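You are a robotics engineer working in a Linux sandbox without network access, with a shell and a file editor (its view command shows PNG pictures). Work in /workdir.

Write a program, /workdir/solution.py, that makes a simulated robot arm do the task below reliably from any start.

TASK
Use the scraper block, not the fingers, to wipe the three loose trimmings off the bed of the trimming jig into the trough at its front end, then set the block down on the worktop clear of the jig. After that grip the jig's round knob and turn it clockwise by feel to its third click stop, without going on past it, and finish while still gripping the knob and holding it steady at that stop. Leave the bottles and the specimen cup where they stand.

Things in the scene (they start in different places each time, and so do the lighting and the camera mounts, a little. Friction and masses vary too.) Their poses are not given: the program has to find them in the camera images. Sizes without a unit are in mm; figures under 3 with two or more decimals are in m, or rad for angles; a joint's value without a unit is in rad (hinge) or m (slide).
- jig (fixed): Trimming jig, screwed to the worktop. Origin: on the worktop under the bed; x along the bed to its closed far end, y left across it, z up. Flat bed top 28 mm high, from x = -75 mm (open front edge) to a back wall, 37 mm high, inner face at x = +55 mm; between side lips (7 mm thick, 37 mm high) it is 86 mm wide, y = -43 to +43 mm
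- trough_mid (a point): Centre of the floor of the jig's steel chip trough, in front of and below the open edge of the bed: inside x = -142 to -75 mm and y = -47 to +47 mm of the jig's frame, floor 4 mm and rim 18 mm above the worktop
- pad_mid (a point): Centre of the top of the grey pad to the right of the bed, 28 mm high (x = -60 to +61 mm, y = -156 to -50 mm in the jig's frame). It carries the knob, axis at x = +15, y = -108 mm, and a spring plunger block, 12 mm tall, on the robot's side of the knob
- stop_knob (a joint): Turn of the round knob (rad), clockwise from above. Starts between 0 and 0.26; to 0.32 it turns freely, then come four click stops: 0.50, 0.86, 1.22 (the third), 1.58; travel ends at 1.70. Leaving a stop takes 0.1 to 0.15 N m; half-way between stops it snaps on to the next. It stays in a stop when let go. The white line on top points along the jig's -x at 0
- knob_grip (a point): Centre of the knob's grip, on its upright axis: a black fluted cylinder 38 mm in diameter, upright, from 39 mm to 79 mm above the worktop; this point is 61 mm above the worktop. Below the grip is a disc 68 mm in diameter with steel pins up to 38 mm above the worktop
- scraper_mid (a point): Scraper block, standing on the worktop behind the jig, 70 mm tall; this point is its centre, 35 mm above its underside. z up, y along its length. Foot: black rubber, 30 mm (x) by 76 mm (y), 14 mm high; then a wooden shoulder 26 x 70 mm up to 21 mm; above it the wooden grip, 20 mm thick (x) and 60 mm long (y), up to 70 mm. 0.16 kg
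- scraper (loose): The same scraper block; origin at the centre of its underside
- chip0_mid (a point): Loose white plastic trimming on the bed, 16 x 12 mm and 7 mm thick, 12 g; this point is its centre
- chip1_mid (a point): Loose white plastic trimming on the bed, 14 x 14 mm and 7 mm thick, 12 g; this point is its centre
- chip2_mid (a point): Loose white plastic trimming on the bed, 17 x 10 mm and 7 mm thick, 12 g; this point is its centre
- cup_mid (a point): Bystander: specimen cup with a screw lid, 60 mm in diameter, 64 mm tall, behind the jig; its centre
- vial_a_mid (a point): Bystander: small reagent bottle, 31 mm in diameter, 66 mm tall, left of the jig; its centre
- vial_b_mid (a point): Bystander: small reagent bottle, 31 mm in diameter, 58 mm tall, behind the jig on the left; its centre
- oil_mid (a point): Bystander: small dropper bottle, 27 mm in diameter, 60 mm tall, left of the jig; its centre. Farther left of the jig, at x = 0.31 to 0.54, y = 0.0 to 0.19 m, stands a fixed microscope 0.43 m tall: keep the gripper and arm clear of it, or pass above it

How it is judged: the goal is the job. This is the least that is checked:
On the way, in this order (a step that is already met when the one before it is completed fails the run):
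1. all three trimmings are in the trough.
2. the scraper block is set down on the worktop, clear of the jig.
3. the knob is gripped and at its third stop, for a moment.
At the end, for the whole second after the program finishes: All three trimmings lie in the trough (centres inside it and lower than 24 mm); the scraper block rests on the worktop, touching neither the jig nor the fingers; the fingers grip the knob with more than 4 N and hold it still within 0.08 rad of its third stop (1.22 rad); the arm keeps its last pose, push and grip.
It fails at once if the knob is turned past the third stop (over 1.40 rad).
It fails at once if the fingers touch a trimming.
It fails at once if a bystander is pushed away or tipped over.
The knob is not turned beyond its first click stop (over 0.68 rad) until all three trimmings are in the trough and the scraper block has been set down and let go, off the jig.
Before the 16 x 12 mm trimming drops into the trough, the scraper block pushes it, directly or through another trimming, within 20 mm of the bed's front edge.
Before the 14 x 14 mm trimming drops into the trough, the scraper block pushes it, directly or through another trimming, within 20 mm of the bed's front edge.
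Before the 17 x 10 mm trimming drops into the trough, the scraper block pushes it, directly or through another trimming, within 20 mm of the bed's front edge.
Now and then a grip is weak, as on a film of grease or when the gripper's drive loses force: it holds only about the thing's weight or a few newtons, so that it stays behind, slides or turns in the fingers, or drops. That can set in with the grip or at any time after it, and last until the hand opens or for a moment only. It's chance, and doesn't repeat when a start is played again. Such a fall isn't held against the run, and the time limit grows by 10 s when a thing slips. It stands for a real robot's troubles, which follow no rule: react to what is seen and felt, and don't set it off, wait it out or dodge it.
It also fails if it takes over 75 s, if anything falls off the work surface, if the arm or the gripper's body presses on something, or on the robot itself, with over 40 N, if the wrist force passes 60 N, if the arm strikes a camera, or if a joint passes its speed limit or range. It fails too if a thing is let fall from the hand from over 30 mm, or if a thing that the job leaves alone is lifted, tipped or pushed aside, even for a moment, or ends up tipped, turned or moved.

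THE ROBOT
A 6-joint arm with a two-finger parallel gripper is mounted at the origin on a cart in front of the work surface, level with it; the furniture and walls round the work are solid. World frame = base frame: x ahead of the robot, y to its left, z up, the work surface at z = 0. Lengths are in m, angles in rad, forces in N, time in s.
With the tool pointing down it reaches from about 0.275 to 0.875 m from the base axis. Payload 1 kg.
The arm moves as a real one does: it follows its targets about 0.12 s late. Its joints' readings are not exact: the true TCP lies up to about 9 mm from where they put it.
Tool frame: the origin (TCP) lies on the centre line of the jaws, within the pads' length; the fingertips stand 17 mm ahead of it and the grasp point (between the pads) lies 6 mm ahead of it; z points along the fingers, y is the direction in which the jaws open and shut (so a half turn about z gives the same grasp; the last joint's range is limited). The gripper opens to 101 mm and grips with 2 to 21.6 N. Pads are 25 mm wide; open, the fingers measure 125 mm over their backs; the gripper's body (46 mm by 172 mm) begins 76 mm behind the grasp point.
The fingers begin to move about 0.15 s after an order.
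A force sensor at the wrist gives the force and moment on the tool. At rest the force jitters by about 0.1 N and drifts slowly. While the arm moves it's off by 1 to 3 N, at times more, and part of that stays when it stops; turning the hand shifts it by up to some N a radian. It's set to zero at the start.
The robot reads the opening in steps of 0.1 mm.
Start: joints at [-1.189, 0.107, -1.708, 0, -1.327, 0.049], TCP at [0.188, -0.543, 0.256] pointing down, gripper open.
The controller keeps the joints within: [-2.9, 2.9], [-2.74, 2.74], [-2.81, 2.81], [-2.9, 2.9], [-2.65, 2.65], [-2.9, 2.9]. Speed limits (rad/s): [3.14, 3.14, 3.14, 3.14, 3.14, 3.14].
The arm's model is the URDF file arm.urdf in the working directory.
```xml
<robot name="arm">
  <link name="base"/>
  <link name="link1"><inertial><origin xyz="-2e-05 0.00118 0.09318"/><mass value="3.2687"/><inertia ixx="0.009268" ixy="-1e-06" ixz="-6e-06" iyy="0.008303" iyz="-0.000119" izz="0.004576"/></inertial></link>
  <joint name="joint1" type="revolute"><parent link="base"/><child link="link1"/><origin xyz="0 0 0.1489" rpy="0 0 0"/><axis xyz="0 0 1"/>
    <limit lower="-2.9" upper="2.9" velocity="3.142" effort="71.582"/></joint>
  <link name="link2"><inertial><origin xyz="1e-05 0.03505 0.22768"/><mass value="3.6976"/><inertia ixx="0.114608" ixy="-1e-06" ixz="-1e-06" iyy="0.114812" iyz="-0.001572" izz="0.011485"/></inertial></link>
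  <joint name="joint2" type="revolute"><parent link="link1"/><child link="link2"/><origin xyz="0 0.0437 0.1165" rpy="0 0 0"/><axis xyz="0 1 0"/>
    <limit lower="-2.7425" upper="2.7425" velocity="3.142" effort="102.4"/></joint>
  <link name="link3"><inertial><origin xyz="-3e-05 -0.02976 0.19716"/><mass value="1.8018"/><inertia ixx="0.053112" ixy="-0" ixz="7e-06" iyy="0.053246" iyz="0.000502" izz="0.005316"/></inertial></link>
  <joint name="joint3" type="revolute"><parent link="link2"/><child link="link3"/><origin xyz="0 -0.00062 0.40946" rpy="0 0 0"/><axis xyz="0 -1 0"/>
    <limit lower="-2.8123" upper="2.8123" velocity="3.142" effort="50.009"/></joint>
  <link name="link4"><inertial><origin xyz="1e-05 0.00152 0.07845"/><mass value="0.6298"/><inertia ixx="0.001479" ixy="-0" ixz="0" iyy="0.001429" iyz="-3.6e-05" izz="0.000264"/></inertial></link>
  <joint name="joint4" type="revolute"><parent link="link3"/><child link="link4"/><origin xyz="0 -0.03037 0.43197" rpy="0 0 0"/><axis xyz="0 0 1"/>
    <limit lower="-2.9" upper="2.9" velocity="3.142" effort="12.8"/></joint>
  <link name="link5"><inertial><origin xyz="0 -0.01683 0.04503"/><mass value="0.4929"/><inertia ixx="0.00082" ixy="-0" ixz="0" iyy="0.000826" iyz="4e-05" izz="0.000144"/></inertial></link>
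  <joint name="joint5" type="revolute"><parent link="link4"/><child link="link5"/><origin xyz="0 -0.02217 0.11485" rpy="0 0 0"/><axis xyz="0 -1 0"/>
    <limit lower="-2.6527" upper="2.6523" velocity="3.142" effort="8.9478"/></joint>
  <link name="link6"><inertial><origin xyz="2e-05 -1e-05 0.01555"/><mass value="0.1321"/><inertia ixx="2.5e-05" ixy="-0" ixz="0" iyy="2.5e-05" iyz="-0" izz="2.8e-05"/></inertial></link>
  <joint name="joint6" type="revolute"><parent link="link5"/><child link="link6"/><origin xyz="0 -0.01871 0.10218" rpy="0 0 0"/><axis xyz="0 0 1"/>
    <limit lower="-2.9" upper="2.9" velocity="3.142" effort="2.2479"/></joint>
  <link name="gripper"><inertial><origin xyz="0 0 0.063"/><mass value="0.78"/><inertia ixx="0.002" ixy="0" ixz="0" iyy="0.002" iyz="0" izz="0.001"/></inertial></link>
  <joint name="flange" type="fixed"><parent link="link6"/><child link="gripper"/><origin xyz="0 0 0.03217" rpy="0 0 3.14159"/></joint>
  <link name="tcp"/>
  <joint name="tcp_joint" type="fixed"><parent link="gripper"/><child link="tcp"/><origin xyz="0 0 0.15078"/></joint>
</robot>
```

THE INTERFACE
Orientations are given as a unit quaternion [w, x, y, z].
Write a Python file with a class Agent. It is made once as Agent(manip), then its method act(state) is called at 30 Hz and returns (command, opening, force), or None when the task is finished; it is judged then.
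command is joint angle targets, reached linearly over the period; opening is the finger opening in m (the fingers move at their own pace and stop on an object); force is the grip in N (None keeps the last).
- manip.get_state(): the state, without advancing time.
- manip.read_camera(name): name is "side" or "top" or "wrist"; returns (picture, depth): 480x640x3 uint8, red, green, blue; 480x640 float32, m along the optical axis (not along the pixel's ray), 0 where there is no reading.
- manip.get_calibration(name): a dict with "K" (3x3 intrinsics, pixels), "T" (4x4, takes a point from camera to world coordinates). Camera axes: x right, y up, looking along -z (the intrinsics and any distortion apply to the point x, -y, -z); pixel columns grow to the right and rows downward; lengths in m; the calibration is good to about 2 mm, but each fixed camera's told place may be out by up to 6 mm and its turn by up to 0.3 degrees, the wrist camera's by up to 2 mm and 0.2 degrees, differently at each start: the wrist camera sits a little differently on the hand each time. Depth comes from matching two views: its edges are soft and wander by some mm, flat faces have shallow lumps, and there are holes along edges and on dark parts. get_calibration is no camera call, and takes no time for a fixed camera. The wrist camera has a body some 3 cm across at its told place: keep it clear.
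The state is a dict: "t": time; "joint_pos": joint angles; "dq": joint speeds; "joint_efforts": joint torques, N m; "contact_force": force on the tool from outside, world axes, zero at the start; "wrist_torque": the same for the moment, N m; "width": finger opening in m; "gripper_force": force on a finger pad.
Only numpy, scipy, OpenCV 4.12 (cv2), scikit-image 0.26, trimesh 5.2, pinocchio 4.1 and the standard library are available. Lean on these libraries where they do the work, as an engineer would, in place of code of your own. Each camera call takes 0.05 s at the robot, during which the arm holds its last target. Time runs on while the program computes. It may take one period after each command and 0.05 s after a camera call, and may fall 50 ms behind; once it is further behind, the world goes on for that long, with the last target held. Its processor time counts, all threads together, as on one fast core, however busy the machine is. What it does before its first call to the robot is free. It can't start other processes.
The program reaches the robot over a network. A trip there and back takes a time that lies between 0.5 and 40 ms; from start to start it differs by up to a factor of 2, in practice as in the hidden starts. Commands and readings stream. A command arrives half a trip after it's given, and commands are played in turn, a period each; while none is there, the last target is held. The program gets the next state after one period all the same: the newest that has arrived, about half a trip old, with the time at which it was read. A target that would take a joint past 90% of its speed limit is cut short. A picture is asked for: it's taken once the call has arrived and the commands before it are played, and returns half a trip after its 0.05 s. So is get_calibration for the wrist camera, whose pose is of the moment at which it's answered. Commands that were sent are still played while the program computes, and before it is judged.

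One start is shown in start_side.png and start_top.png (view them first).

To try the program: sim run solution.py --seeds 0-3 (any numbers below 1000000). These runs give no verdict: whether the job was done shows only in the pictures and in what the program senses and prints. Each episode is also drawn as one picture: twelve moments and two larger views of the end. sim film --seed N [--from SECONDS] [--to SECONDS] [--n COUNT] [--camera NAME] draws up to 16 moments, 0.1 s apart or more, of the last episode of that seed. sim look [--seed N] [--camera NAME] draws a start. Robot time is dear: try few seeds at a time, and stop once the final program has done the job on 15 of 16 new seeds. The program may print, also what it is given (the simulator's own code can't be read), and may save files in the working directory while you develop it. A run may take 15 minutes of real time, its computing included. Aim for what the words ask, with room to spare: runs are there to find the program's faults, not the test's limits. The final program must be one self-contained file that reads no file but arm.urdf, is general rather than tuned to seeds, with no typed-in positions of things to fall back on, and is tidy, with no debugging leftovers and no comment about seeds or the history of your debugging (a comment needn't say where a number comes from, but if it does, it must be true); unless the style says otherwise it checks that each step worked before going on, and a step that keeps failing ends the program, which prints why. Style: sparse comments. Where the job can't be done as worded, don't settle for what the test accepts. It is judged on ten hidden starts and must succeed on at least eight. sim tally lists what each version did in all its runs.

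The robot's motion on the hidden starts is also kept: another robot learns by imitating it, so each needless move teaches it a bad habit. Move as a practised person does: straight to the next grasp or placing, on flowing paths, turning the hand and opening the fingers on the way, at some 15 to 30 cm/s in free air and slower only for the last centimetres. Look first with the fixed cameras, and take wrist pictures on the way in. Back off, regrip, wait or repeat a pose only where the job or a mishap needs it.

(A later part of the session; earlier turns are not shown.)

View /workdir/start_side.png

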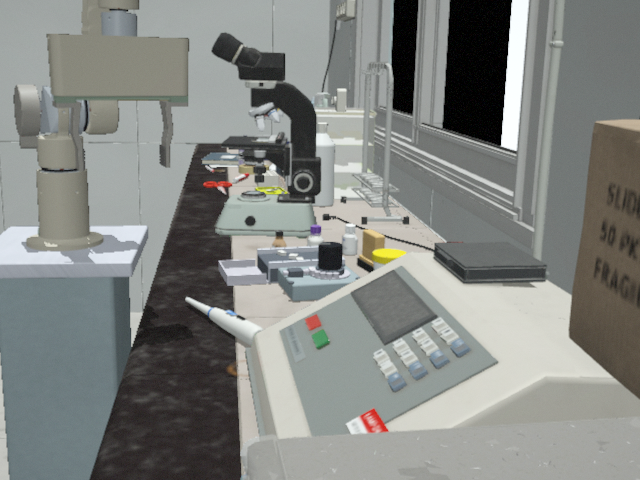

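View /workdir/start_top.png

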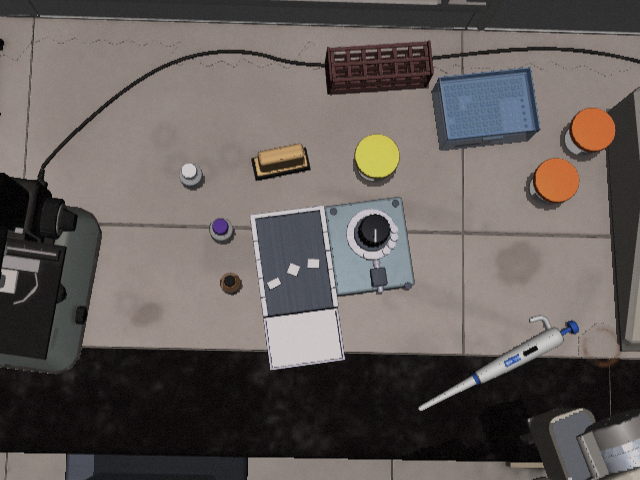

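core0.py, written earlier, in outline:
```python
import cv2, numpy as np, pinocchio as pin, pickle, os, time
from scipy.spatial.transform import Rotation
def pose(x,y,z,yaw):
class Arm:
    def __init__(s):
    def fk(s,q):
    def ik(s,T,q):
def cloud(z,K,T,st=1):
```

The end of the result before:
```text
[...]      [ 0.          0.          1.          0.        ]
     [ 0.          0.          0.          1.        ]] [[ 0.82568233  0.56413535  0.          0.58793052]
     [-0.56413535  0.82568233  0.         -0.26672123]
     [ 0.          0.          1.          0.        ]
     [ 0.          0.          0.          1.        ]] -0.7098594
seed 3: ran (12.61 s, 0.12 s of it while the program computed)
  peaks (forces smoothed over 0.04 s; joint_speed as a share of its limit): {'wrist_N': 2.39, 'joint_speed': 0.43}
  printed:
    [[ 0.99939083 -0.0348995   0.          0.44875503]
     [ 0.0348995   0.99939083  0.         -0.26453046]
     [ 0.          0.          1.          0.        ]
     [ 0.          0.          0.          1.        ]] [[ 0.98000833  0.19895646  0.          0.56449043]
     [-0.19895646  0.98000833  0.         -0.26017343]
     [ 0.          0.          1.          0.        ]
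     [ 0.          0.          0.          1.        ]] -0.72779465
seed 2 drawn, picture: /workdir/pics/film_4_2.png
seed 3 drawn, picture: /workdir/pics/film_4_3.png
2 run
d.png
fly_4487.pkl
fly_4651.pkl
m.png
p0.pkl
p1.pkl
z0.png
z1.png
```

```bash
cd /workdir; cat > t2.py <<'E'
from core0 import *
np.set_printoptions(precision=4,suppress=True,linewidth=160)
A=Arm()
for f in ('4487','4651'):
    log,pics=pickle.load(open(f'data/fly_{f}.pkl','rb'))
    ims=[]
    for n,tag,(p,z),c,t0,st,st2,i in pics:
        print(n,tag,t0,st['t'],st2['t'],log[min(i,len(log)-1)][0]['t'])
        if n=='wrist':
            ims.append(p[...,::-1])
        if tag=='rest':
            F=A.fk(st['joint_pos']);print((np.linalg.inv(F)@c['T'])[:3].ravel())
            print('  err',st['joint_pos']-log[i-1][1],F[:3,3]-A.fk(log[i-1][1])[:3,3],st['contact_force'],st['wrist_torque'])
            P=cloud(z,c['K'],c['T']);Q=P[(z>0)&(abs(P[...,2])<.012)]
            for k in range(6):
                B=np.c_[Q[:,:2]-F[:2,3],np.ones(len(Q))];w=np.linalg.lstsq(B,Q[:,2],rcond=None)[0];r=Q[:,2]-B@w;Q=Q[abs(r)<2.5*r.std()]
            print('  plane',w,r.std(),F[:3,3])
    cv2.imwrite(f'data/m{f}.png',np.vstack([np.hstack(ims[i:i+3]) for i in (0,3,6)]))
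for st,q in log[:150:3]: print(round(st['t'],3),st['joint_pos']-q,st['contact_force'],st['wrist_torque'],st['width'])
E
python t2.py; python -c "import matplotlib"
```

View /workdir/data/m4651.png

```text
top start 0.0 0.0583 0.0583 0.0
wrist move 2.15 2.2167 2.2167 2.15
wrist move 2.55 2.6167 2.6167 2.55
wrist rest 3.85 3.9167 3.9333 3.85
[ 0.0005  0.9693  0.2458  0.0637  1.     -0.0004 -0.0001  0.0224  0.      0.2458 -0.9693 -0.1314]
  err [-0.     -0.     -0.     -0.     -0.      0.0001] [-0. -0. -0.] [-0.081  -0.2534 -0.4301] [ 0.0196 -0.0081  0.0048]
  plane [ 0.0091 -0.0063  0.0072] 0.0006968566317304127 [ 0.5104 -0.3124  0.17  ]
wrist move 4.4 4.4667 4.4667 4.4
wrist rest 5.6 5.6667 5.6833 5.6
[ 0.0005  0.9693  0.2458  0.0637  1.     -0.0005 -0.0001  0.0224  0.      0.2458 -0.9693 -0.1314]
  err [-0.0002 -0.0003  0.0005 -0.     -0.      0.0001] [ 0.0002 -0.0003  0.0004] [ 0.1762 -0.2069 -0.143 ] [0.0292 0.0019 0.0052]
  plane [ 0.0098 -0.0058  0.0069] 0.0006284090875135855 [ 0.5647 -0.2604  0.1104]
wrist move 6.15 6.2167 6.2167 6.15
wrist rest 7.35 7.4167 7.4333 7.35
[ 0.0004  0.9693  0.2458  0.0637  1.     -0.0004 -0.0001  0.0224 -0.      0.2458 -0.9693 -0.1314]
  err [ 0.0001 -0.0004  0.0001 -0.0001  0.0003 -0.    ] [ 0.0002 -0.0001  0.0003] [ 0.0332 -0.0527 -0.5226] [ 0.0119 -0.0107 -0.0044]
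  plane [ 0.0019 -0.0056  0.0072] 0.0016845366790761809 [ 0.4789 -0.2636  0.1103]
wrist rest 9.0333 9.1 9.1167 9.0333
[ 0.0005  0.9693  0.2458  0.0637  1.     -0.0005 -0.0001  0.0223  0.      0.2458 -0.9693 -0.1314]
  err [-0.0002  0.0002 -0.0001  0.0001 -0.0001 -0.    ] [-0.0001 -0.     -0.0002] [-0.0108  0.3601 -0.5013] [ 0.0313 -0.0014  0.    ]
  plane [ 0.0082 -0.0053  0.0069] 0.0006696705675006482 [ 0.4674 -0.372   0.1198]
wrist rest 11.2167 11.2833 11.3 11.1833
[ 0.0004  0.9693  0.2458  0.0637  1.     -0.0004 -0.0001  0.0224 -0.      0.2458 -0.9693 -0.1314]
  err [ 0.     -0.     -0.      0.     -0.0001  0.    ] [-0.  0. -0.] [ 0.2247 -0.445  -0.569 ] [ 0.0109 -0.0047  0.0096]
  plane [ 0.0083 -0.0063  0.0068] 0.0007122479209544093 [ 0.4675 -0.3719  0.12  ]
top start 0.0 0.0667 0.0667 0.0
wrist move 2.1583 2.2333 2.2333 2.1583
wrist move 2.5667 2.65 2.65 2.5667
wrist rest 3.8833 3.9583 3.9833 3.8833
[ 0.0004  0.9693  0.2458  0.0637  1.     -0.0004 -0.0001  0.0224 -0.      0.2458 -0.9693 -0.1314]
  err [-0.0001 -0.     -0.     -0.     -0.      0.    ] [-0. -0.  0.] [-0.5084 -0.5214 -0.0551] [ 0.0256 -0.0111  0.01  ]
  plane [ 0.0057 -0.0063  0.0045] 0.000729768565333292 [ 0.5156 -0.313   0.17  ]
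wrist move 4.45 4.525 4.525 4.45
wrist rest 5.6583 5.7417 5.7583 5.6583
[ 0.0004  0.9693  0.2458  0.0637  1.     -0.0004 -0.0001  0.0224  0.      0.2458 -0.9693 -0.1314]
  err [-0.0003 -0.0004  0.0004 -0.0001 -0.0001  0.    ] [ 0.0002 -0.0003  0.0004] [-0.5472 -0.293   0.056 ] [ 0.0307 -0.0077  0.0128]
  plane [ 0.0064 -0.0054  0.0046] 0.0006304307764060699 [ 0.5881 -0.267   0.1104]
wrist move 6.225 6.3 6.3 6.225
wrist rest 7.4333 7.5083 7.5333 7.4333
[ 0.0004  0.9693  0.2458  0.0637  1.     -0.0004 -0.0002  0.0224 -0.0001  0.2458 -0.9693 -0.1314]
  err [ 0.     -0.0001  0.0001 -0.0001  0.0001 -0.    ] [ 0.0001 -0.0001  0.0001] [-0.1623 -0.1487 -0.1897] [ 0.0213 -0.0164  0.0011]
  plane [-0.0014 -0.0071  0.0047] 0.0015988170942819254 [ 0.4948 -0.2585  0.1101]
wrist rest 9.1333 9.2083 9.2333 9.1333
[ 0.0005  0.9693  0.2458  0.0637  1.     -0.0005 -0.0001  0.0223  0.      0.2458 -0.9693 -0.1314]
  err [-0.0001  0.0006 -0.0001  0.      0.     -0.0001] [-0.0002  0.     -0.0004] [ 0.165   0.0027 -0.2903] [ 0.02   -0.0087  0.0086]
  plane [ 0.0057 -0.0069  0.0043] 0.0006674460327227186 [ 0.461  -0.3622  0.1196]
wrist rest 11.3333 11.4167 11.4333 11.3
[ 0.0004  0.9693  0.2458  0.0637  1.     -0.0004 -0.0001  0.0224 -0.      0.2458 -0.9693 -0.1314]
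  err [0. 0. 0. 0. 0. 0.] [ 0.  0. -0.] [-0.4815 -0.3577 -0.255 ] [ 0.0304 -0.0172  0.0213]
  plane [ 0.0052 -0.0041  0.0043] 0.0008148951188765531 [ 0.4612 -0.3622  0.12  ]
0.0 [0. 0. 0. 0. 0. 0.] [0. 0. 0.] [-0.0001  0.0014  0.0011] 0.10069700000000001
0.292 [ 0.      0.0001 -0.0008  0.      0.0003  0.    ] [ 0.1716 -0.1225  0.2272] [-0.0006 -0.0044 -0.0046] 0.10069700000000001
0.392 [ 0.0001 -0.0001 -0.008   0.0011 -0.0008 -0.    ] [-0.0999  0.6375 -0.812 ] [ 0.0601  0.021  -0.0007] 0.100394
0.492 [-0.0002  0.     -0.0081  0.0009 -0.0004  0.    ] [-0.1552  0.0004 -0.5436] [ 0.0222  0.0249 -0.0001] 0.100091
0.592 [-0.0014  0.0089  0.0064  0.0036 -0.0137 -0.0028] [ 0.3566 -0.1407  0.1838] [-0.019  -0.0232  0.0037] 0.09999
0.692 [-0.0039  0.0045  0.0027  0.0014 -0.0064 -0.0071] [-0.1368  0.8324 -0.6746] [0.056  0.0236 0.0071] 0.09999
0.792 [-0.0083  0.0022  0.0055  0.0005 -0.0021 -0.0181] [ 0.054  -0.5229  0.4341] [-0.0092 -0.0124  0.0139] 0.092213
0.892 [-0.0158  0.0039  0.0083  0.0001 -0.0038 -0.0349] [ 0.074  -0.3498  0.2151] [0.0063 0.0127 0.0015] 0.078679
0.992 [-0.0246  0.0064  0.0118  0.0001 -0.0057 -0.0555] [-0.151   0.1965  0.1558] [0.0272 0.0175 0.015 ] 0.064842
1.092 [-0.0344  0.008   0.0159 -0.     -0.0076 -0.0785] [-0.1386 -0.4519  0.2156] [ 0.0032  0.0194 -0.0052] 0.0606
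1.192 [-0.0449  0.0089  0.0191 -0.0001 -0.0098 -0.1026] [-0.9675 -0.8596  0.3514] [-0.0005  0.0187  0.005 ] 0.060095
1.292 [-0.0554  0.0086  0.021  -0.0001 -0.012  -0.1263] [ 0.1383 -1.1978  0.0795] [0.0234 0.0119 0.0017] 0.059994
1.392 [-0.0653  0.0068  0.0213 -0.0001 -0.0139 -0.1486] [-0.1213 -0.8705 -1.0106] [0.0153 0.0279 0.0034] 0.059994
1.492 [-0.074   0.0036  0.0198 -0.     -0.0154 -0.1682] [ 0.4875 -0.5092 -0.7524] [0.0194 0.018  0.0073] 0.059994
1.592 [-0.0811 -0.0011  0.0164  0.     -0.0167 -0.1842] [-0.1336  1.0849 -0.0799] [ 0.0133  0.0152 -0.0163] 0.059994
1.692 [-0.0861 -0.007   0.0115  0.0001 -0.0175 -0.196 ] [-0.0373 -0.7049 -0.8225] [0.0105 0.0112 0.0049] 0.059994
1.792 [-0.0887 -0.0144  0.0054  0.0001 -0.018  -0.2028] [-0.559  -0.2342 -0.6089] [0.0305 0.0001 0.0007] 0.059994
1.892 [-0.0887 -0.0211 -0.001   0.0001 -0.0176 -0.2044] [-0.4177 -0.3922  1.0164] [0.0218 0.007  0.0049] 0.059994
1.992 [-0.0862 -0.0268 -0.0078  0.0002 -0.0166 -0.2008] [-1.3556  0.2969 -0.73  ] [ 0.0334 -0.0078  0.0047] 0.059994
2.092 [-0.0813 -0.0312 -0.0156  0.0003 -0.0157 -0.1922] [ 0.1934  0.0054 -0.3589] [ 0.0387 -0.0055  0.0103] 0.059994
2.267 [-0.0418 -0.0207 -0.0138  0.0019 -0.0068 -0.1089] [ 2.1923  0.3313 -0.5579] [ 0.0938 -0.1513  0.0156] 0.059994
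2.367 [-0.0593 -0.0313 -0.0228 -0.002  -0.0127 -0.1411] [-3.3558 -0.8728  0.1355] [-0.0365  0.1937  0.0091] 0.059994
2.467 [-0.0556 -0.0331 -0.0237  0.0003 -0.0085 -0.1381] [ 0.1311 -0.1971 -0.3496] [ 0.0675 -0.0733  0.0054] 0.059994
2.567 [-0.0481 -0.0302 -0.0241 -0.0003 -0.0071 -0.1196] [-0.5541 -0.9738  0.3796] [-0.0188 -0.0075  0.0056] 0.059994
2.75 [-0.027  -0.0194 -0.0179  0.0005 -0.0047 -0.074 ] [-0.6572  0.355  -0.7432] [0.0475 0.01   0.018 ] 0.059994
2.85 [-0.0279 -0.0197 -0.0167 -0.0009 -0.0029 -0.0691] [-0.6574 -0.4408 -0.1282] [-0.0121 -0.0467  0.0074] 0.059994
2.95 [-0.0193 -0.0148 -0.0137 -0.0002 -0.0028 -0.0513] [-0.6643 -0.5734  0.0147] [ 0.0254 -0.0122  0.0214] 0.059994
3.05 [-0.0118 -0.0091 -0.0096 -0.     -0.0016 -0.0323] [-0.3806 -0.7533 -0.0687] [ 0.0462 -0.0252  0.0213] 0.059994
3.15 [-0.0057 -0.0045 -0.0053 -0.0002 -0.0006 -0.0164] [ 0.0406 -0.4288  0.0826] [ 0.0276 -0.0225  0.0125] 0.059994
3.25 [-0.0018 -0.0015 -0.0021 -0.0002 -0.0003 -0.0058] [-0.5286 -0.4736 -0.1049] [ 0.0309 -0.0202  0.0063] 0.059994
3.35 [-0.0005 -0.0004 -0.0007 -0.0003 -0.0002 -0.0013] [-0.3312 -0.6234  0.04  ] [ 0.0146 -0.0104  0.0056] 0.059994
3.45 [-0.0004 -0.0003 -0.0003 -0.0003 -0.0001 -0.0002] [-0.6664 -0.476  -0.1426] [ 0.026  -0.0082  0.0071] 0.059994
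3.55 [-0.0004 -0.0002 -0.0001 -0.0003 -0.0001  0.    ] [-0.4249 -0.5675 -0.0245] [ 0.0265 -0.0182  0.0195] 0.059994
3.65 [-0.0003 -0.0002 -0.0001 -0.0002 -0.0001  0.0001] [-0.5047 -0.5733 -0.1289] [ 0.0352 -0.0191  0.0248] 0.059994
3.75 [-0.0002 -0.0001 -0.0001 -0.0001 -0.      0.0001] [-0.5949 -0.4499  0.1254] [ 0.0334 -0.0069  0.019 ] 0.059994
3.85 [-0.0001 -0.     -0.     -0.     -0.      0.0001] [-0.528  -0.4173  0.0747] [ 0.0206 -0.0037  0.012 ] 0.059994
4.05 [-0.0011 -0.0012 -0.0005 -0.     -0.0008 -0.001 ] [-0.4771 -0.5656  0.1039] [0.0244 0.0013 0.0165] 0.059994
4.15 [-0.0071 -0.0082 -0.003  -0.0001 -0.0052 -0.0069] [-0.7604 -0.4477  0.1064] [ 0.0222 -0.001   0.0226] 0.059994
4.25 [-0.0177 -0.0209 -0.0074 -0.0004 -0.0125 -0.0169] [-0.784  -0.5368  0.189 ] [-0.0001  0.021   0.0073] 0.059994
4.35 [-0.0282 -0.0345 -0.0132 -0.0004 -0.0197 -0.0272] [-1.2368 -0.5801 -0.003 ] [0.0036 0.0063 0.0132] 0.059994
4.45 [-0.0349 -0.0446 -0.0195 -0.0002 -0.0243 -0.0342] [-0.8487 -0.0152  0.1234] [0.0112 0.0033 0.0074] 0.059994
4.625 [-0.0272 -0.0373 -0.0222  0.0017 -0.0216 -0.0297] [-1.0806  0.1515 -0.697 ] [0.0977 0.0381 0.0061] 0.059994
4.725 [-0.0327 -0.0445 -0.0217 -0.0013 -0.0188 -0.0309] [ 0.4729 -1.8326  1.123 ] [-0.0697 -0.0735  0.0105] 0.059994
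4.825 [-0.0228 -0.0352 -0.0187  0.0008 -0.0159 -0.0241] [-0.1618  0.8588 -0.3589] [ 0.0548 -0.0097  0.0097] 0.059994
4.925 [-0.0133 -0.0186 -0.0135  0.0006 -0.0093 -0.0142] [-1.1374 -0.5507 -1.0081] [ 0.0416 -0.0162  0.0238] 0.059994
5.025 [-0.0039 -0.0058 -0.0052  0.0007 -0.003  -0.0055] [-0.1607 -0.2252 -0.8108] [ 0.0474 -0.0468  0.0133] 0.059994
5.125 [-0.0005 -0.0007 -0.0007  0.0003 -0.0007 -0.0013] [-0.3049 -0.6235 -0.3611] [ 0.025  -0.0372  0.014 ] 0.059994
5.225 [-0.0003 -0.0003  0.0002  0.     -0.0004 -0.0002] [-0.7266 -0.3979 -0.2798] [ 0.0316 -0.011  -0.0015] 0.059994
5.325 [-0.0003 -0.0004  0.0005 -0.0001  0.      0.    ] [-0.4535 -0.428  -0.0201] [ 0.0306 -0.0224  0.011 ] 0.059994
5.425 [-0.0003 -0.0002  0.0003 -0.     -0.0001  0.0001] [-0.7734 -0.2576 -0.1284] [ 0.0303 -0.0136  0.0179] 0.059994
Traceback (most recent call last):
  File "<string>", line 1, in <module>
    import matplotlib
ModuleNotFoundError: No module named 'matplotlib'
```

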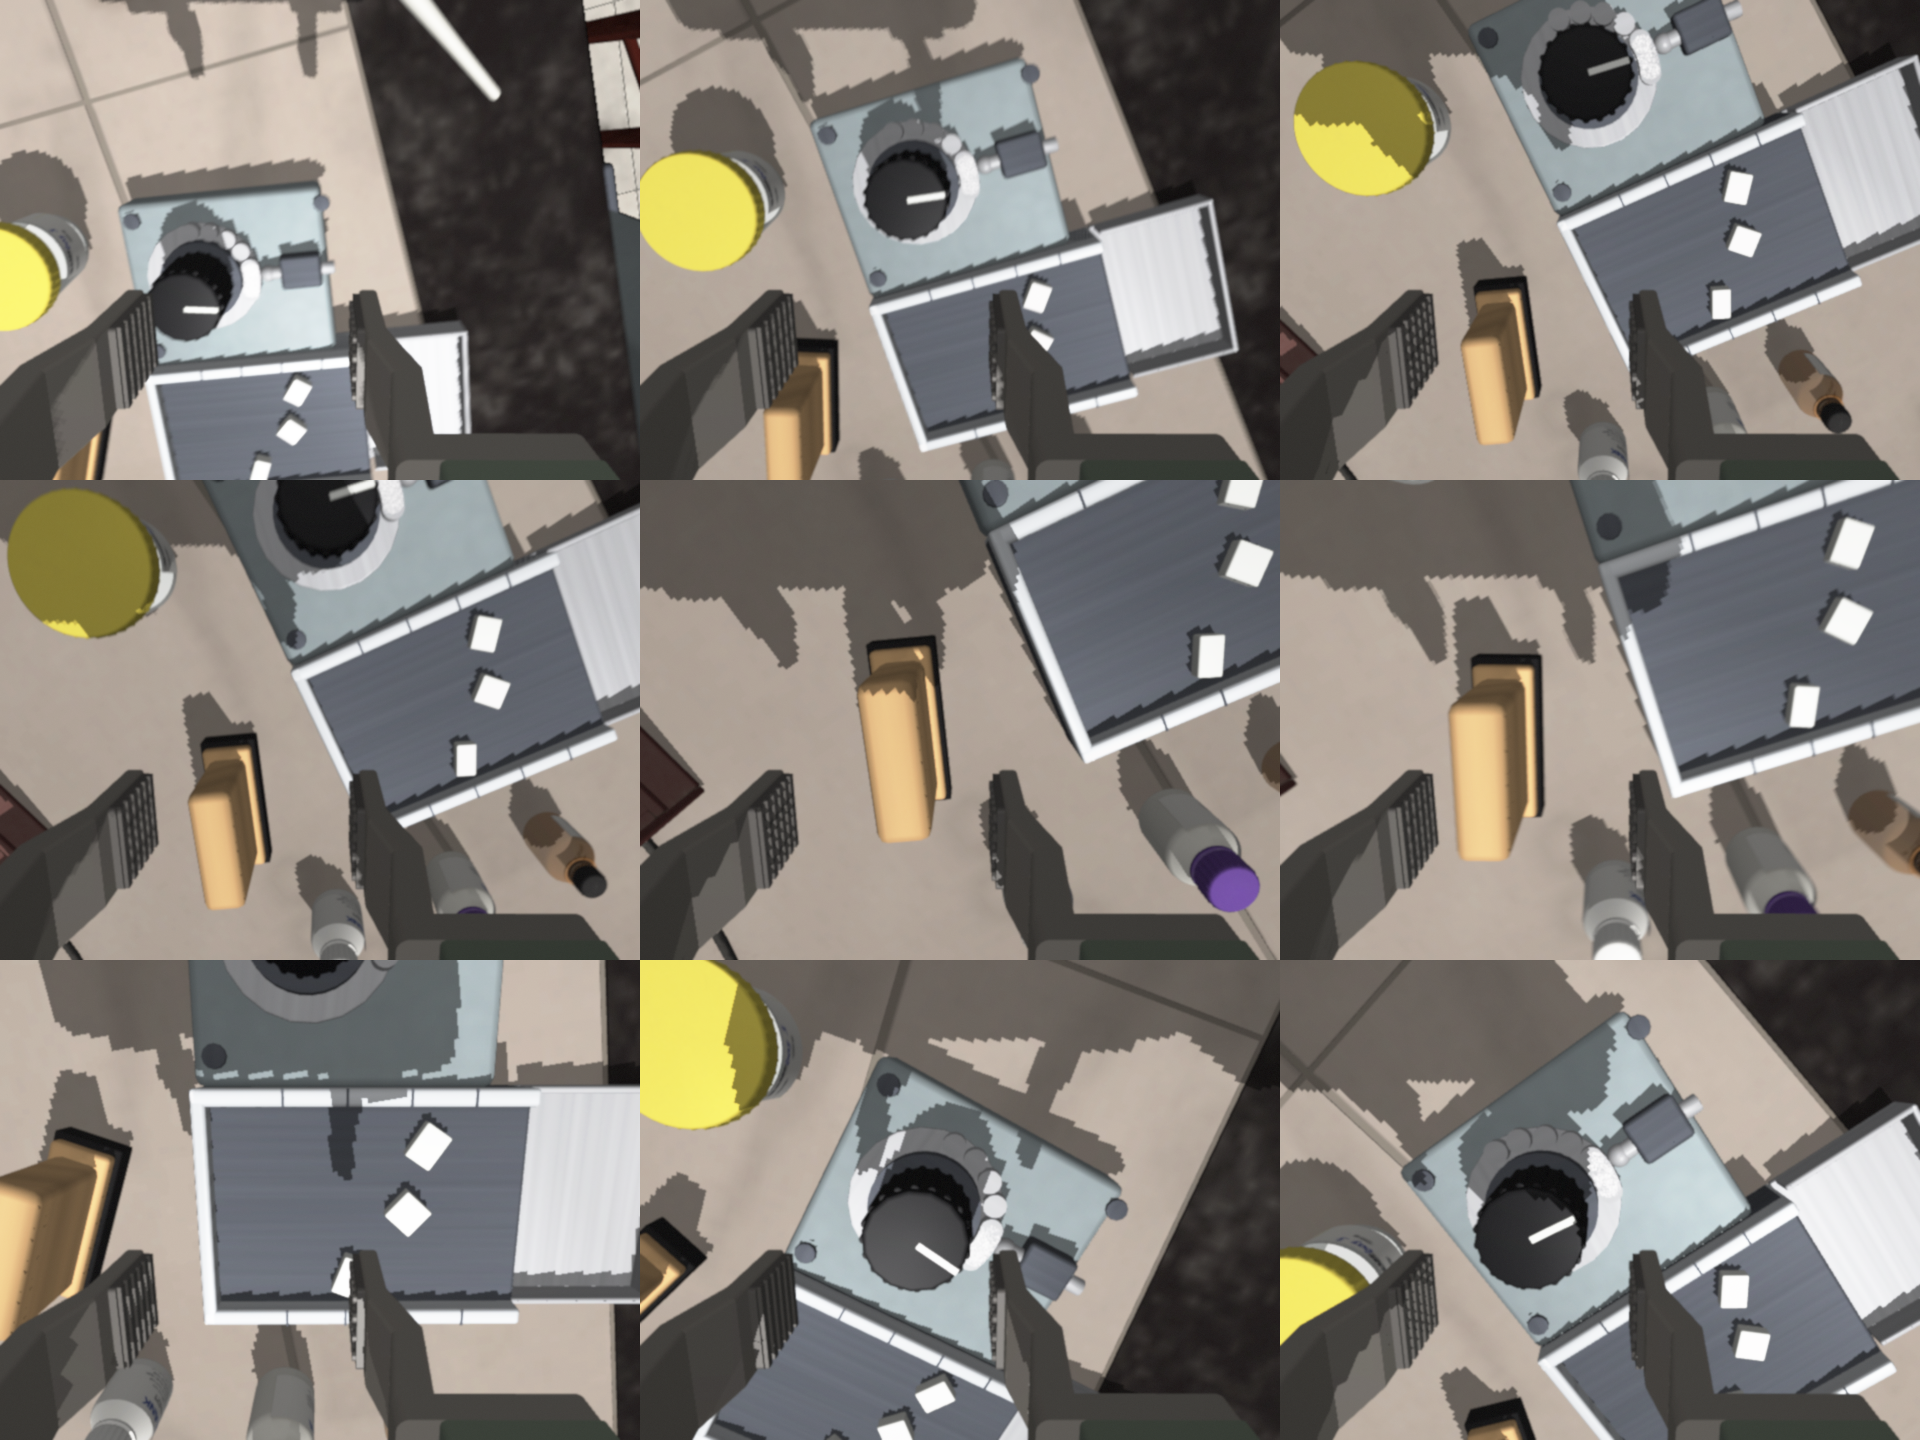

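```bash
cd /workdir; cat > vis.py <<'E'
"""Wipe the trimmings into the jig's trough with the scraper, put it back, and turn the knob to its third stop."""
import itertools
import os

import cv2
import numpy as np
import pinocchio as pin
from scipy.interpolate import CubicHermiteSpline

cv2.setNumThreads(1)

DT = 1 / 30
UP = np.array([0.0, 0.0, 1.0])

# Jig frame, m
BED_Z, LIP_Z, BED_FRONT, BED_BACK, BED_HALF, LIP = 0.028, 0.037, -0.075, 0.055, 0.043, 0.007
KNOB_XY, KNOB_TOP, KNOB_GRIP_Z = (0.015, -0.108), 0.079, 0.061

# Scraper frame, m: wooden boxes as (centre, half size, edge radius)
WOOD = [(np.array([0, 0, 0.042]), np.array([0.010, 0.030, 0.028]), 0.003),
        (np.array([0, 0, 0.0175]), np.array([0.013, 0.035, 0.0035]), 0.001)]


def pose(x, y, z, yaw=0.0):
    return pin.SE3(pin.exp3(yaw * UP), np.array([x, y, z], float)).homogeneous


def apply(frame, points):
    return np.asarray(points, float) @ frame[:3, :3].T + frame[:3, 3]


def local(frame, points):
    return (np.asarray(points, float) - frame[:3, 3]) @ frame[:3, :3]


def heading(frame):
    return np.arctan2(frame[1, 0], frame[0, 0])


def unit(v):
    return v / np.linalg.norm(v, axis=-1, keepdims=True)


def robust_solve(A, b, scale, damping=1e-6):
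    x = np.zeros(A.shape[1])
    for k in (4, 2, 1, 1):
        w = 1 / (1 + ((b - A @ x) / (k * scale)) ** 2) ** 2
        x = np.linalg.solve(A.T @ (A * w[:, None]) + damping * np.eye(len(x)), A.T @ (w * b))
    return x


class View:
    def __init__(self, rgb, depth, K, T):
        self.rgb, self.depth, self.K, self.T = rgb, depth, K, T
        colour = cv2.GaussianBlur(rgb, (3, 3), 0).astype(np.float32)
        red, green, blue = cv2.split(colour)
        total = red + green + blue + 30
        self.light = np.log(total)
        self.warmth = (red - blue) / total

    def points(self, step):
        v, u = np.mgrid[:480:step, :640:step]
        z = self.depth[::step, ::step]
        z = np.where(z > 0, z, np.nan)
        K = self.K
        return apply(self.T, np.stack([(u - K[0, 2]) / K[0, 0] * z, (K[1, 2] - v) / K[1, 1] * z, -z], -1))

    def project(self, points):
        p = local(self.T, points) * [1, -1, -1]
        return (p @ self.K.T)[..., :2] / p[..., 2:]

    def sample(self, image, points):
        uv = self.project(points).astype(np.float32)
        return cv2.remap(image, uv, None, cv2.INTER_LINEAR, borderValue=np.nan)

    def worktop(self, jig=None):
        """Slope in x and y, and height at the origin, of the worktop as this view has it."""
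        p = self.points(8).reshape(-1, 3)
        p = p[np.abs(p[:, 2]) < 0.02]
        if jig is not None:
            q = local(jig, p)
            p = p[(np.abs(q[:, 0] + 0.04) > 0.12) | (np.abs(q[:, 1]) > 0.07)]
        if len(p) < 300:
            return None
        level = np.median(p[:, 2])
        return robust_solve(np.c_[p[:, :2], np.ones(len(p))], p[:, 2] - level, 0.002) + level * UP

    def find_edges(self, image, points, normals, reach, contrast):
        """Distance along each normal to the steepest fall of the image, and whether there is one."""
        step = 0.7 * np.linalg.norm(points[0] - self.T[:3, 3]) / self.K[0, 0]
        s = step * np.arange(-int(reach / step) - 4, int(reach / step) + 5)
        profile = self.sample(image, points[:, None] + s[:, None] * normals[:, None])
        fall = np.nan_to_num(profile[:, :-4] - profile[:, 4:])
        i = fall[:, 1:-1].argmax(1) + 1
        a, b, c = (fall[np.arange(len(i)), i + k] for k in (-1, 0, 1))
        found = (b > contrast) & (b >= a) & (b >= c)
        return s[i + 2] + step * 0.5 * (c - a) / np.maximum(2 * b - a - c, 1e-6), found

    def edge_normals(self, points, tangents, outward):
        normals = unit(np.cross(tangents, points - self.T[:3, 3]))
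        return normals * np.sign(np.sum(normals * outward, 1, keepdims=True))


def nudge(frame, points, normals, gaps, free, scale):
    """Move a frame so that its points close their gaps along their normals."""
    centre = frame[:3, 3] + 0.035 * frame[:3, 2]
    A = np.c_[normals, np.cross(points - centre, normals) / 0.03]
    x = np.zeros(6)
    x[free] = robust_solve(A[:, free], gaps, scale, 0.02)
    turn = pin.exp3(x[3:] / 0.03)
    return pin.SE3(turn, centre - turn @ centre + x[:3]).homogeneous @ frame


def lip_outline():
    """Points, tangents and outward directions round the bright tops of the lips and back wall."""
    wide, far = BED_HALF + LIP, BED_BACK + LIP
    corners = np.array([(BED_FRONT, -wide), (far, -wide), (far, wide), (BED_FRONT, wide), (BED_FRONT, BED_HALF),
                        (BED_BACK, BED_HALF), (BED_BACK, -BED_HALF), (BED_FRONT, -BED_HALF)])
    corners = np.c_[corners, np.full(8, LIP_Z)]
    points, tangents = [], []
    for a, b in zip(corners, np.roll(corners, -1, 0)):
        n = int(np.linalg.norm(b - a) / 0.0035)
        points.extend(np.linspace(a, b, n + 2)[1:-1])
        tangents.extend([unit(b - a)] * n)
    return np.array(points), np.array(tangents), np.cross(tangents, UP)


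LIP_OUTLINE = lip_outline()


def fit_jig(view, jig, search):
    points, tangents, outward = LIP_OUTLINE
    if search:
        n = int(search / 0.001)
        grid = np.mgrid[-85 - n:73 + n, -60 - n:61 + n].transpose(1, 2, 0) * 0.001
        flat = view.sample(view.light, apply(jig, np.dstack([grid, np.full(grid.shape[:2], LIP_Z)])))
        score = 0
        for axis in (0, 1):
            ridge = np.minimum(flat - np.roll(flat, 6, axis), flat - np.roll(flat, -6, axis))
            stripes = np.zeros((158, 121), np.float32)
            if axis:
                stripes[10:147, [13, 14, 106, 107]] = 1
            else:
                stripes[143:145, 10:111] = 1
            score = score + cv2.matchTemplate(np.nan_to_num(ridge).clip(0, 0.3), stripes, cv2.TM_CCORR)
        jig = jig @ pose(*(np.array(np.unravel_index(score.argmax(), score.shape)) - n) * 0.001, 0)
    for reach in (0.004, 0.003, 0.0015):
        p = apply(jig, points)
        normals = view.edge_normals(p, tangents @ jig[:3, :3].T, outward @ jig[:3, :3].T)
        gaps, found = view.find_edges(view.light, p, normals, reach, 0.12)
        jig = nudge(jig, p[found], normals[found], gaps[found], [0, 1, 5], reach / 3)
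    good = found & (np.abs(gaps) < 0.001)
    across = np.abs(tangents[:, 1]) > 0.5
    view.dbg = getattr(view, 'dbg', []) + [(p, p + gaps[:, None] * normals, good)]
    return jig if good[across].sum() >= 15 and good[~across].sum() >= 40 else None


def survey_jig(view):
    """Match the raised outline of bed and pad to the height map."""
    cell, size = 0.003, 240
    p = view.points(1).reshape(-1, 3)
    p = p[np.isfinite(p[:, 2])]
    corner = np.median(p[:, :2], 0) - cell * size / 2
    total, count = (np.histogram2d(*((p[:, :2] - corner) / cell).T, size, [(0, size)] * 2, weights=w)[0]
                    for w in (p[:, 2], None))
    height = (total / np.maximum(count, 1)).clip(0, 0.06).astype(np.float32)
    grid = np.mgrid[-40:41, -50:51] * cell
    matches = []
    for yaw in np.radians(np.arange(-39, 40, 3)):
        x = np.cos(yaw) * grid[0] + np.sin(yaw) * grid[1]
        y = np.cos(yaw) * grid[1] - np.sin(yaw) * grid[0] - 0.05
        shape = (x > np.where(y < -0.05, -0.060, BED_FRONT)) & (x < 0.062) & (y > -0.156) & (y < 0.05)
        score = cv2.matchTemplate(height, shape.astype(np.float32) * 0.03, cv2.TM_SQDIFF)
        at = np.unravel_index(score.argmin(), score.shape)
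        matches.append((score[at], *(corner + (np.array(at) + [40.5, 50.5]) * cell), yaw))
    _, x, y, yaw = min(matches)
    return fit_jig(view, pose(x, y, 0, yaw) @ pose(0, 0.05, 0), 0.01)


def wood_distance(p):
    """Signed distance and outward normal of the scraper's wood, at points in its frame."""
    results = []
    for centre, half, radius in WOOD:
        d = np.abs(p - centre) - half + radius
        inside = d.max(1, keepdims=True) <= 0
        out = np.where(inside, d == d.max(1, keepdims=True), np.maximum(d, 0))
        results.append(np.c_[np.where(inside[:, 0], d.max(1), np.linalg.norm(out, axis=1)) - radius,
                             unit(out) * np.sign(p - centre)])
    best = np.where(results[0][:, :1] < results[1][:, :1], *results)
    return best[:, 0], best[:, 1:]


def wood_outline(view, block):
    """Points and normals on the silhouette of the scraper's wood."""
    eye = local(block, view.T[:3, 3])
    points, tangents, outward, radii = [], [], [], []
    for centre, half, radius in WOOD:
        core = half - radius
        for axis, signs in itertools.product(range(3), itertools.product((-1, 1), repeat=2)):
            out = np.insert(signs, axis, 0)
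            if np.sum(out * (eye - centre - out * core) > 0) == 1:
                along = np.eye(3)[axis]
                for s in np.arange(0.001 - core[axis], core[axis], 0.002):
                    points.append(centre + out * core + s * along)
                    tangents.append(along), outward.append(out), radii.append([radius])
    points = apply(block, points)
    normals = view.edge_normals(points, tangents @ block[:3, :3].T, outward @ block[:3, :3].T)
    points = points + radii * normals
    beside = local(block, points + 0.0012 * normals)
    clear = np.ones(len(points), bool)
    for centre, half, _ in WOOD:
        a, b = ((centre + k * half - eye) / (beside - eye) for k in (-1, 1))
        clear &= np.minimum(a, b).max(1) > np.maximum(a, b).min(1) - 0.002
    return points[clear], normals[clear]


def fit_scraper(view, block, cloud, free):
    for reach in (0.008, 0.006, 0.004, 0.003, 0.002, 0.0015):
        p, normals = wood_outline(view, block)
        gaps, found = view.find_edges(view.warmth, p, normals, reach, 0.03)
        distance, facing = wood_distance(local(block, cloud))
        block = nudge(block, np.r_[p[found], cloud], np.r_[normals[found], facing @ block[:3, :3].T],
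                      np.r_[gaps[found], distance], free, reach / 3)
    good = found & (np.abs(gaps) < 0.001)
    view.dbg = getattr(view, 'dbg', []) + [(p, p + gaps[:, None] * normals, good)]
    return block, good.mean(), np.median(np.abs(distance))


def knob_angle(view, jig):
    """Direction of the white line, clockwise from the jig's -x."""
    grid = np.mgrid[-44:45, -44:45].transpose(1, 2, 0) * 0.0005
    top = view.sample(view.light, apply(jig @ pose(*KNOB_XY, KNOB_TOP), np.dstack([grid, np.zeros((89, 89))])))
    inside = np.linalg.norm(grid, axis=2) < 0.016
    if np.isnan(top[inside]).any():
        return None
    top = np.exp(top)
    dark, bright = np.median(top[inside]), np.percentile(top[inside], 99)
    weight = (top[inside] - dark) / (bright - dark)
    line, weight = grid[inside][weight > 0.4], weight[weight > 0.4]
    spread, axes = np.linalg.eigh(np.cov(line.T, aweights=weight))
    mid = np.average(line, 0, weight)
    d = axes[:, 1] * np.sign(axes[:, 1] @ mid)
    print('   knob', np.sqrt(spread), bright / dark, np.arctan2(mid[1], -mid[0]), np.arctan2(d[1], -d[0]), np.linalg.norm(mid))
    return np.arctan2(d[1], -d[0])
E
cat > t3.py <<'E'
from vis import *
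from core0 import Arm
import pickle,time
np.set_printoptions(precision=4,suppress=True,linewidth=160)
A=Arm()
def draw(v):
    im=v.rgb[...,::-1].copy()
    for p,q,g in v.dbg:
        for a,k in zip(v.project(p),g): cv2.circle(im,tuple((a*16).astype(int)),14,(0,200,0) if k else (0,0,255),-1,cv2.LINE_AA,4)
    return im
def wood(v,near,rad,step):
    m=cv2.erode(((v.warmth>.115)&(v.rgb[...,1]<.88*v.rgb[...,0])).astype('u1'),np.ones((5,5)))[::step,::step]>0
    P=v.points(step)[m];return P[(np.linalg.norm(P[:,:2]-near[:2],axis=1)<rad)&(P[:,2]>.01)]
f6=lambda T:np.r_[T[:3,3]*1000,np.degrees(pin.log3(T[:3,:3]))]
for f in ('4487','4651'):
    log,pics=pickle.load(open(f'data/fly_{f}.pkl','rb'))
    mount=np.linalg.inv(A.fk(pics[3][5]['joint_pos']))@pics[3][3]['T'];K=pics[3][3]['K']
    ims=[]
    for n,tag,(p,z),c,t0,st,st2,i in pics:
      for back in ([0.05,0.04,0.025] if tag=='move' else [0]):
        t=time.time()
        if n=='top':
            v=View(p,z,c['K'],c['T']);w=v.worktop();v.T=pose(0,0,-w@[.5,-.2,1])@v.T
            J=survey_jig(v);J0=J;Q=wood(v,apply(J,[.12,0,0]),.09,1);Q=Q[Q[:,2]>.055]
            S=pose(*Q[:,:2].mean(0),0,heading(J));S,a,b=fit_scraper(v,S,Q[::5],[0,1,5]);S,a,b=fit_scraper(v,S,Q[::5],[0,1,5]);S0=S
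        else:
            s0=log[i][0]
            q=CubicHermiteSpline([s0['t'],st['t']],[s0['joint_pos'],st['joint_pos']],[s0['dq'],st['dq']])(st['t']-back) if tag=='move' else st['joint_pos']
            F=A.fk(q);v=View(p,z,K,F@mount);w=v.worktop(J0)
            F[:3,:3]=pin.exp3(np.array([-w[1],w[0],0]))@F[:3,:3];F[2,3]-=w@[*F[:2,3],1];v.T=F@mount
            J=fit_jig(v,J0,.025)
            if J is None: print('fail');ims.append(draw(v));continue
            S=J@np.linalg.inv(J0)@S0;Q=wood(v,S[:3,3],.06,5)
            if len(Q)>20:S,a,b=fit_scraper(v,S,Q[::max(1,len(Q)//60)],list(range(6)))
        print(tag,back,'J',f6(J)[[0,1,5]],'S',f6(S),round(a,2),round(b*1e3,2),len(Q),'ms',int((time.time()-t)*1e3))
        if back in(0,.05):
            knob_angle(v,J);ims.append(draw(v))
    cv2.imwrite(f'data/m{f}.png',np.vstack([np.hstack(ims[i:i+3]) for i in (0,3,6)]))
E
python t3.py
```

View /workdir/data/m4487.png

```text
Traceback (most recent call last):
  File "/workdir/t3.py", line 24, in <module>
    J=survey_jig(v);J0=J;Q=wood(v,apply(J,[.12,0,0]),.09,1);Q=Q[Q[:,2]>.055]
                                  ~~~~~^^^^^^^^^^^^^
  File "/workdir/vis.py", line 29, in apply
    return np.asarray(points, float) @ frame[:3, :3].T + frame[:3, 3]
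                                       ~~~~~^^^^^^^^
TypeError: 'NoneType' object is not subscriptable
```

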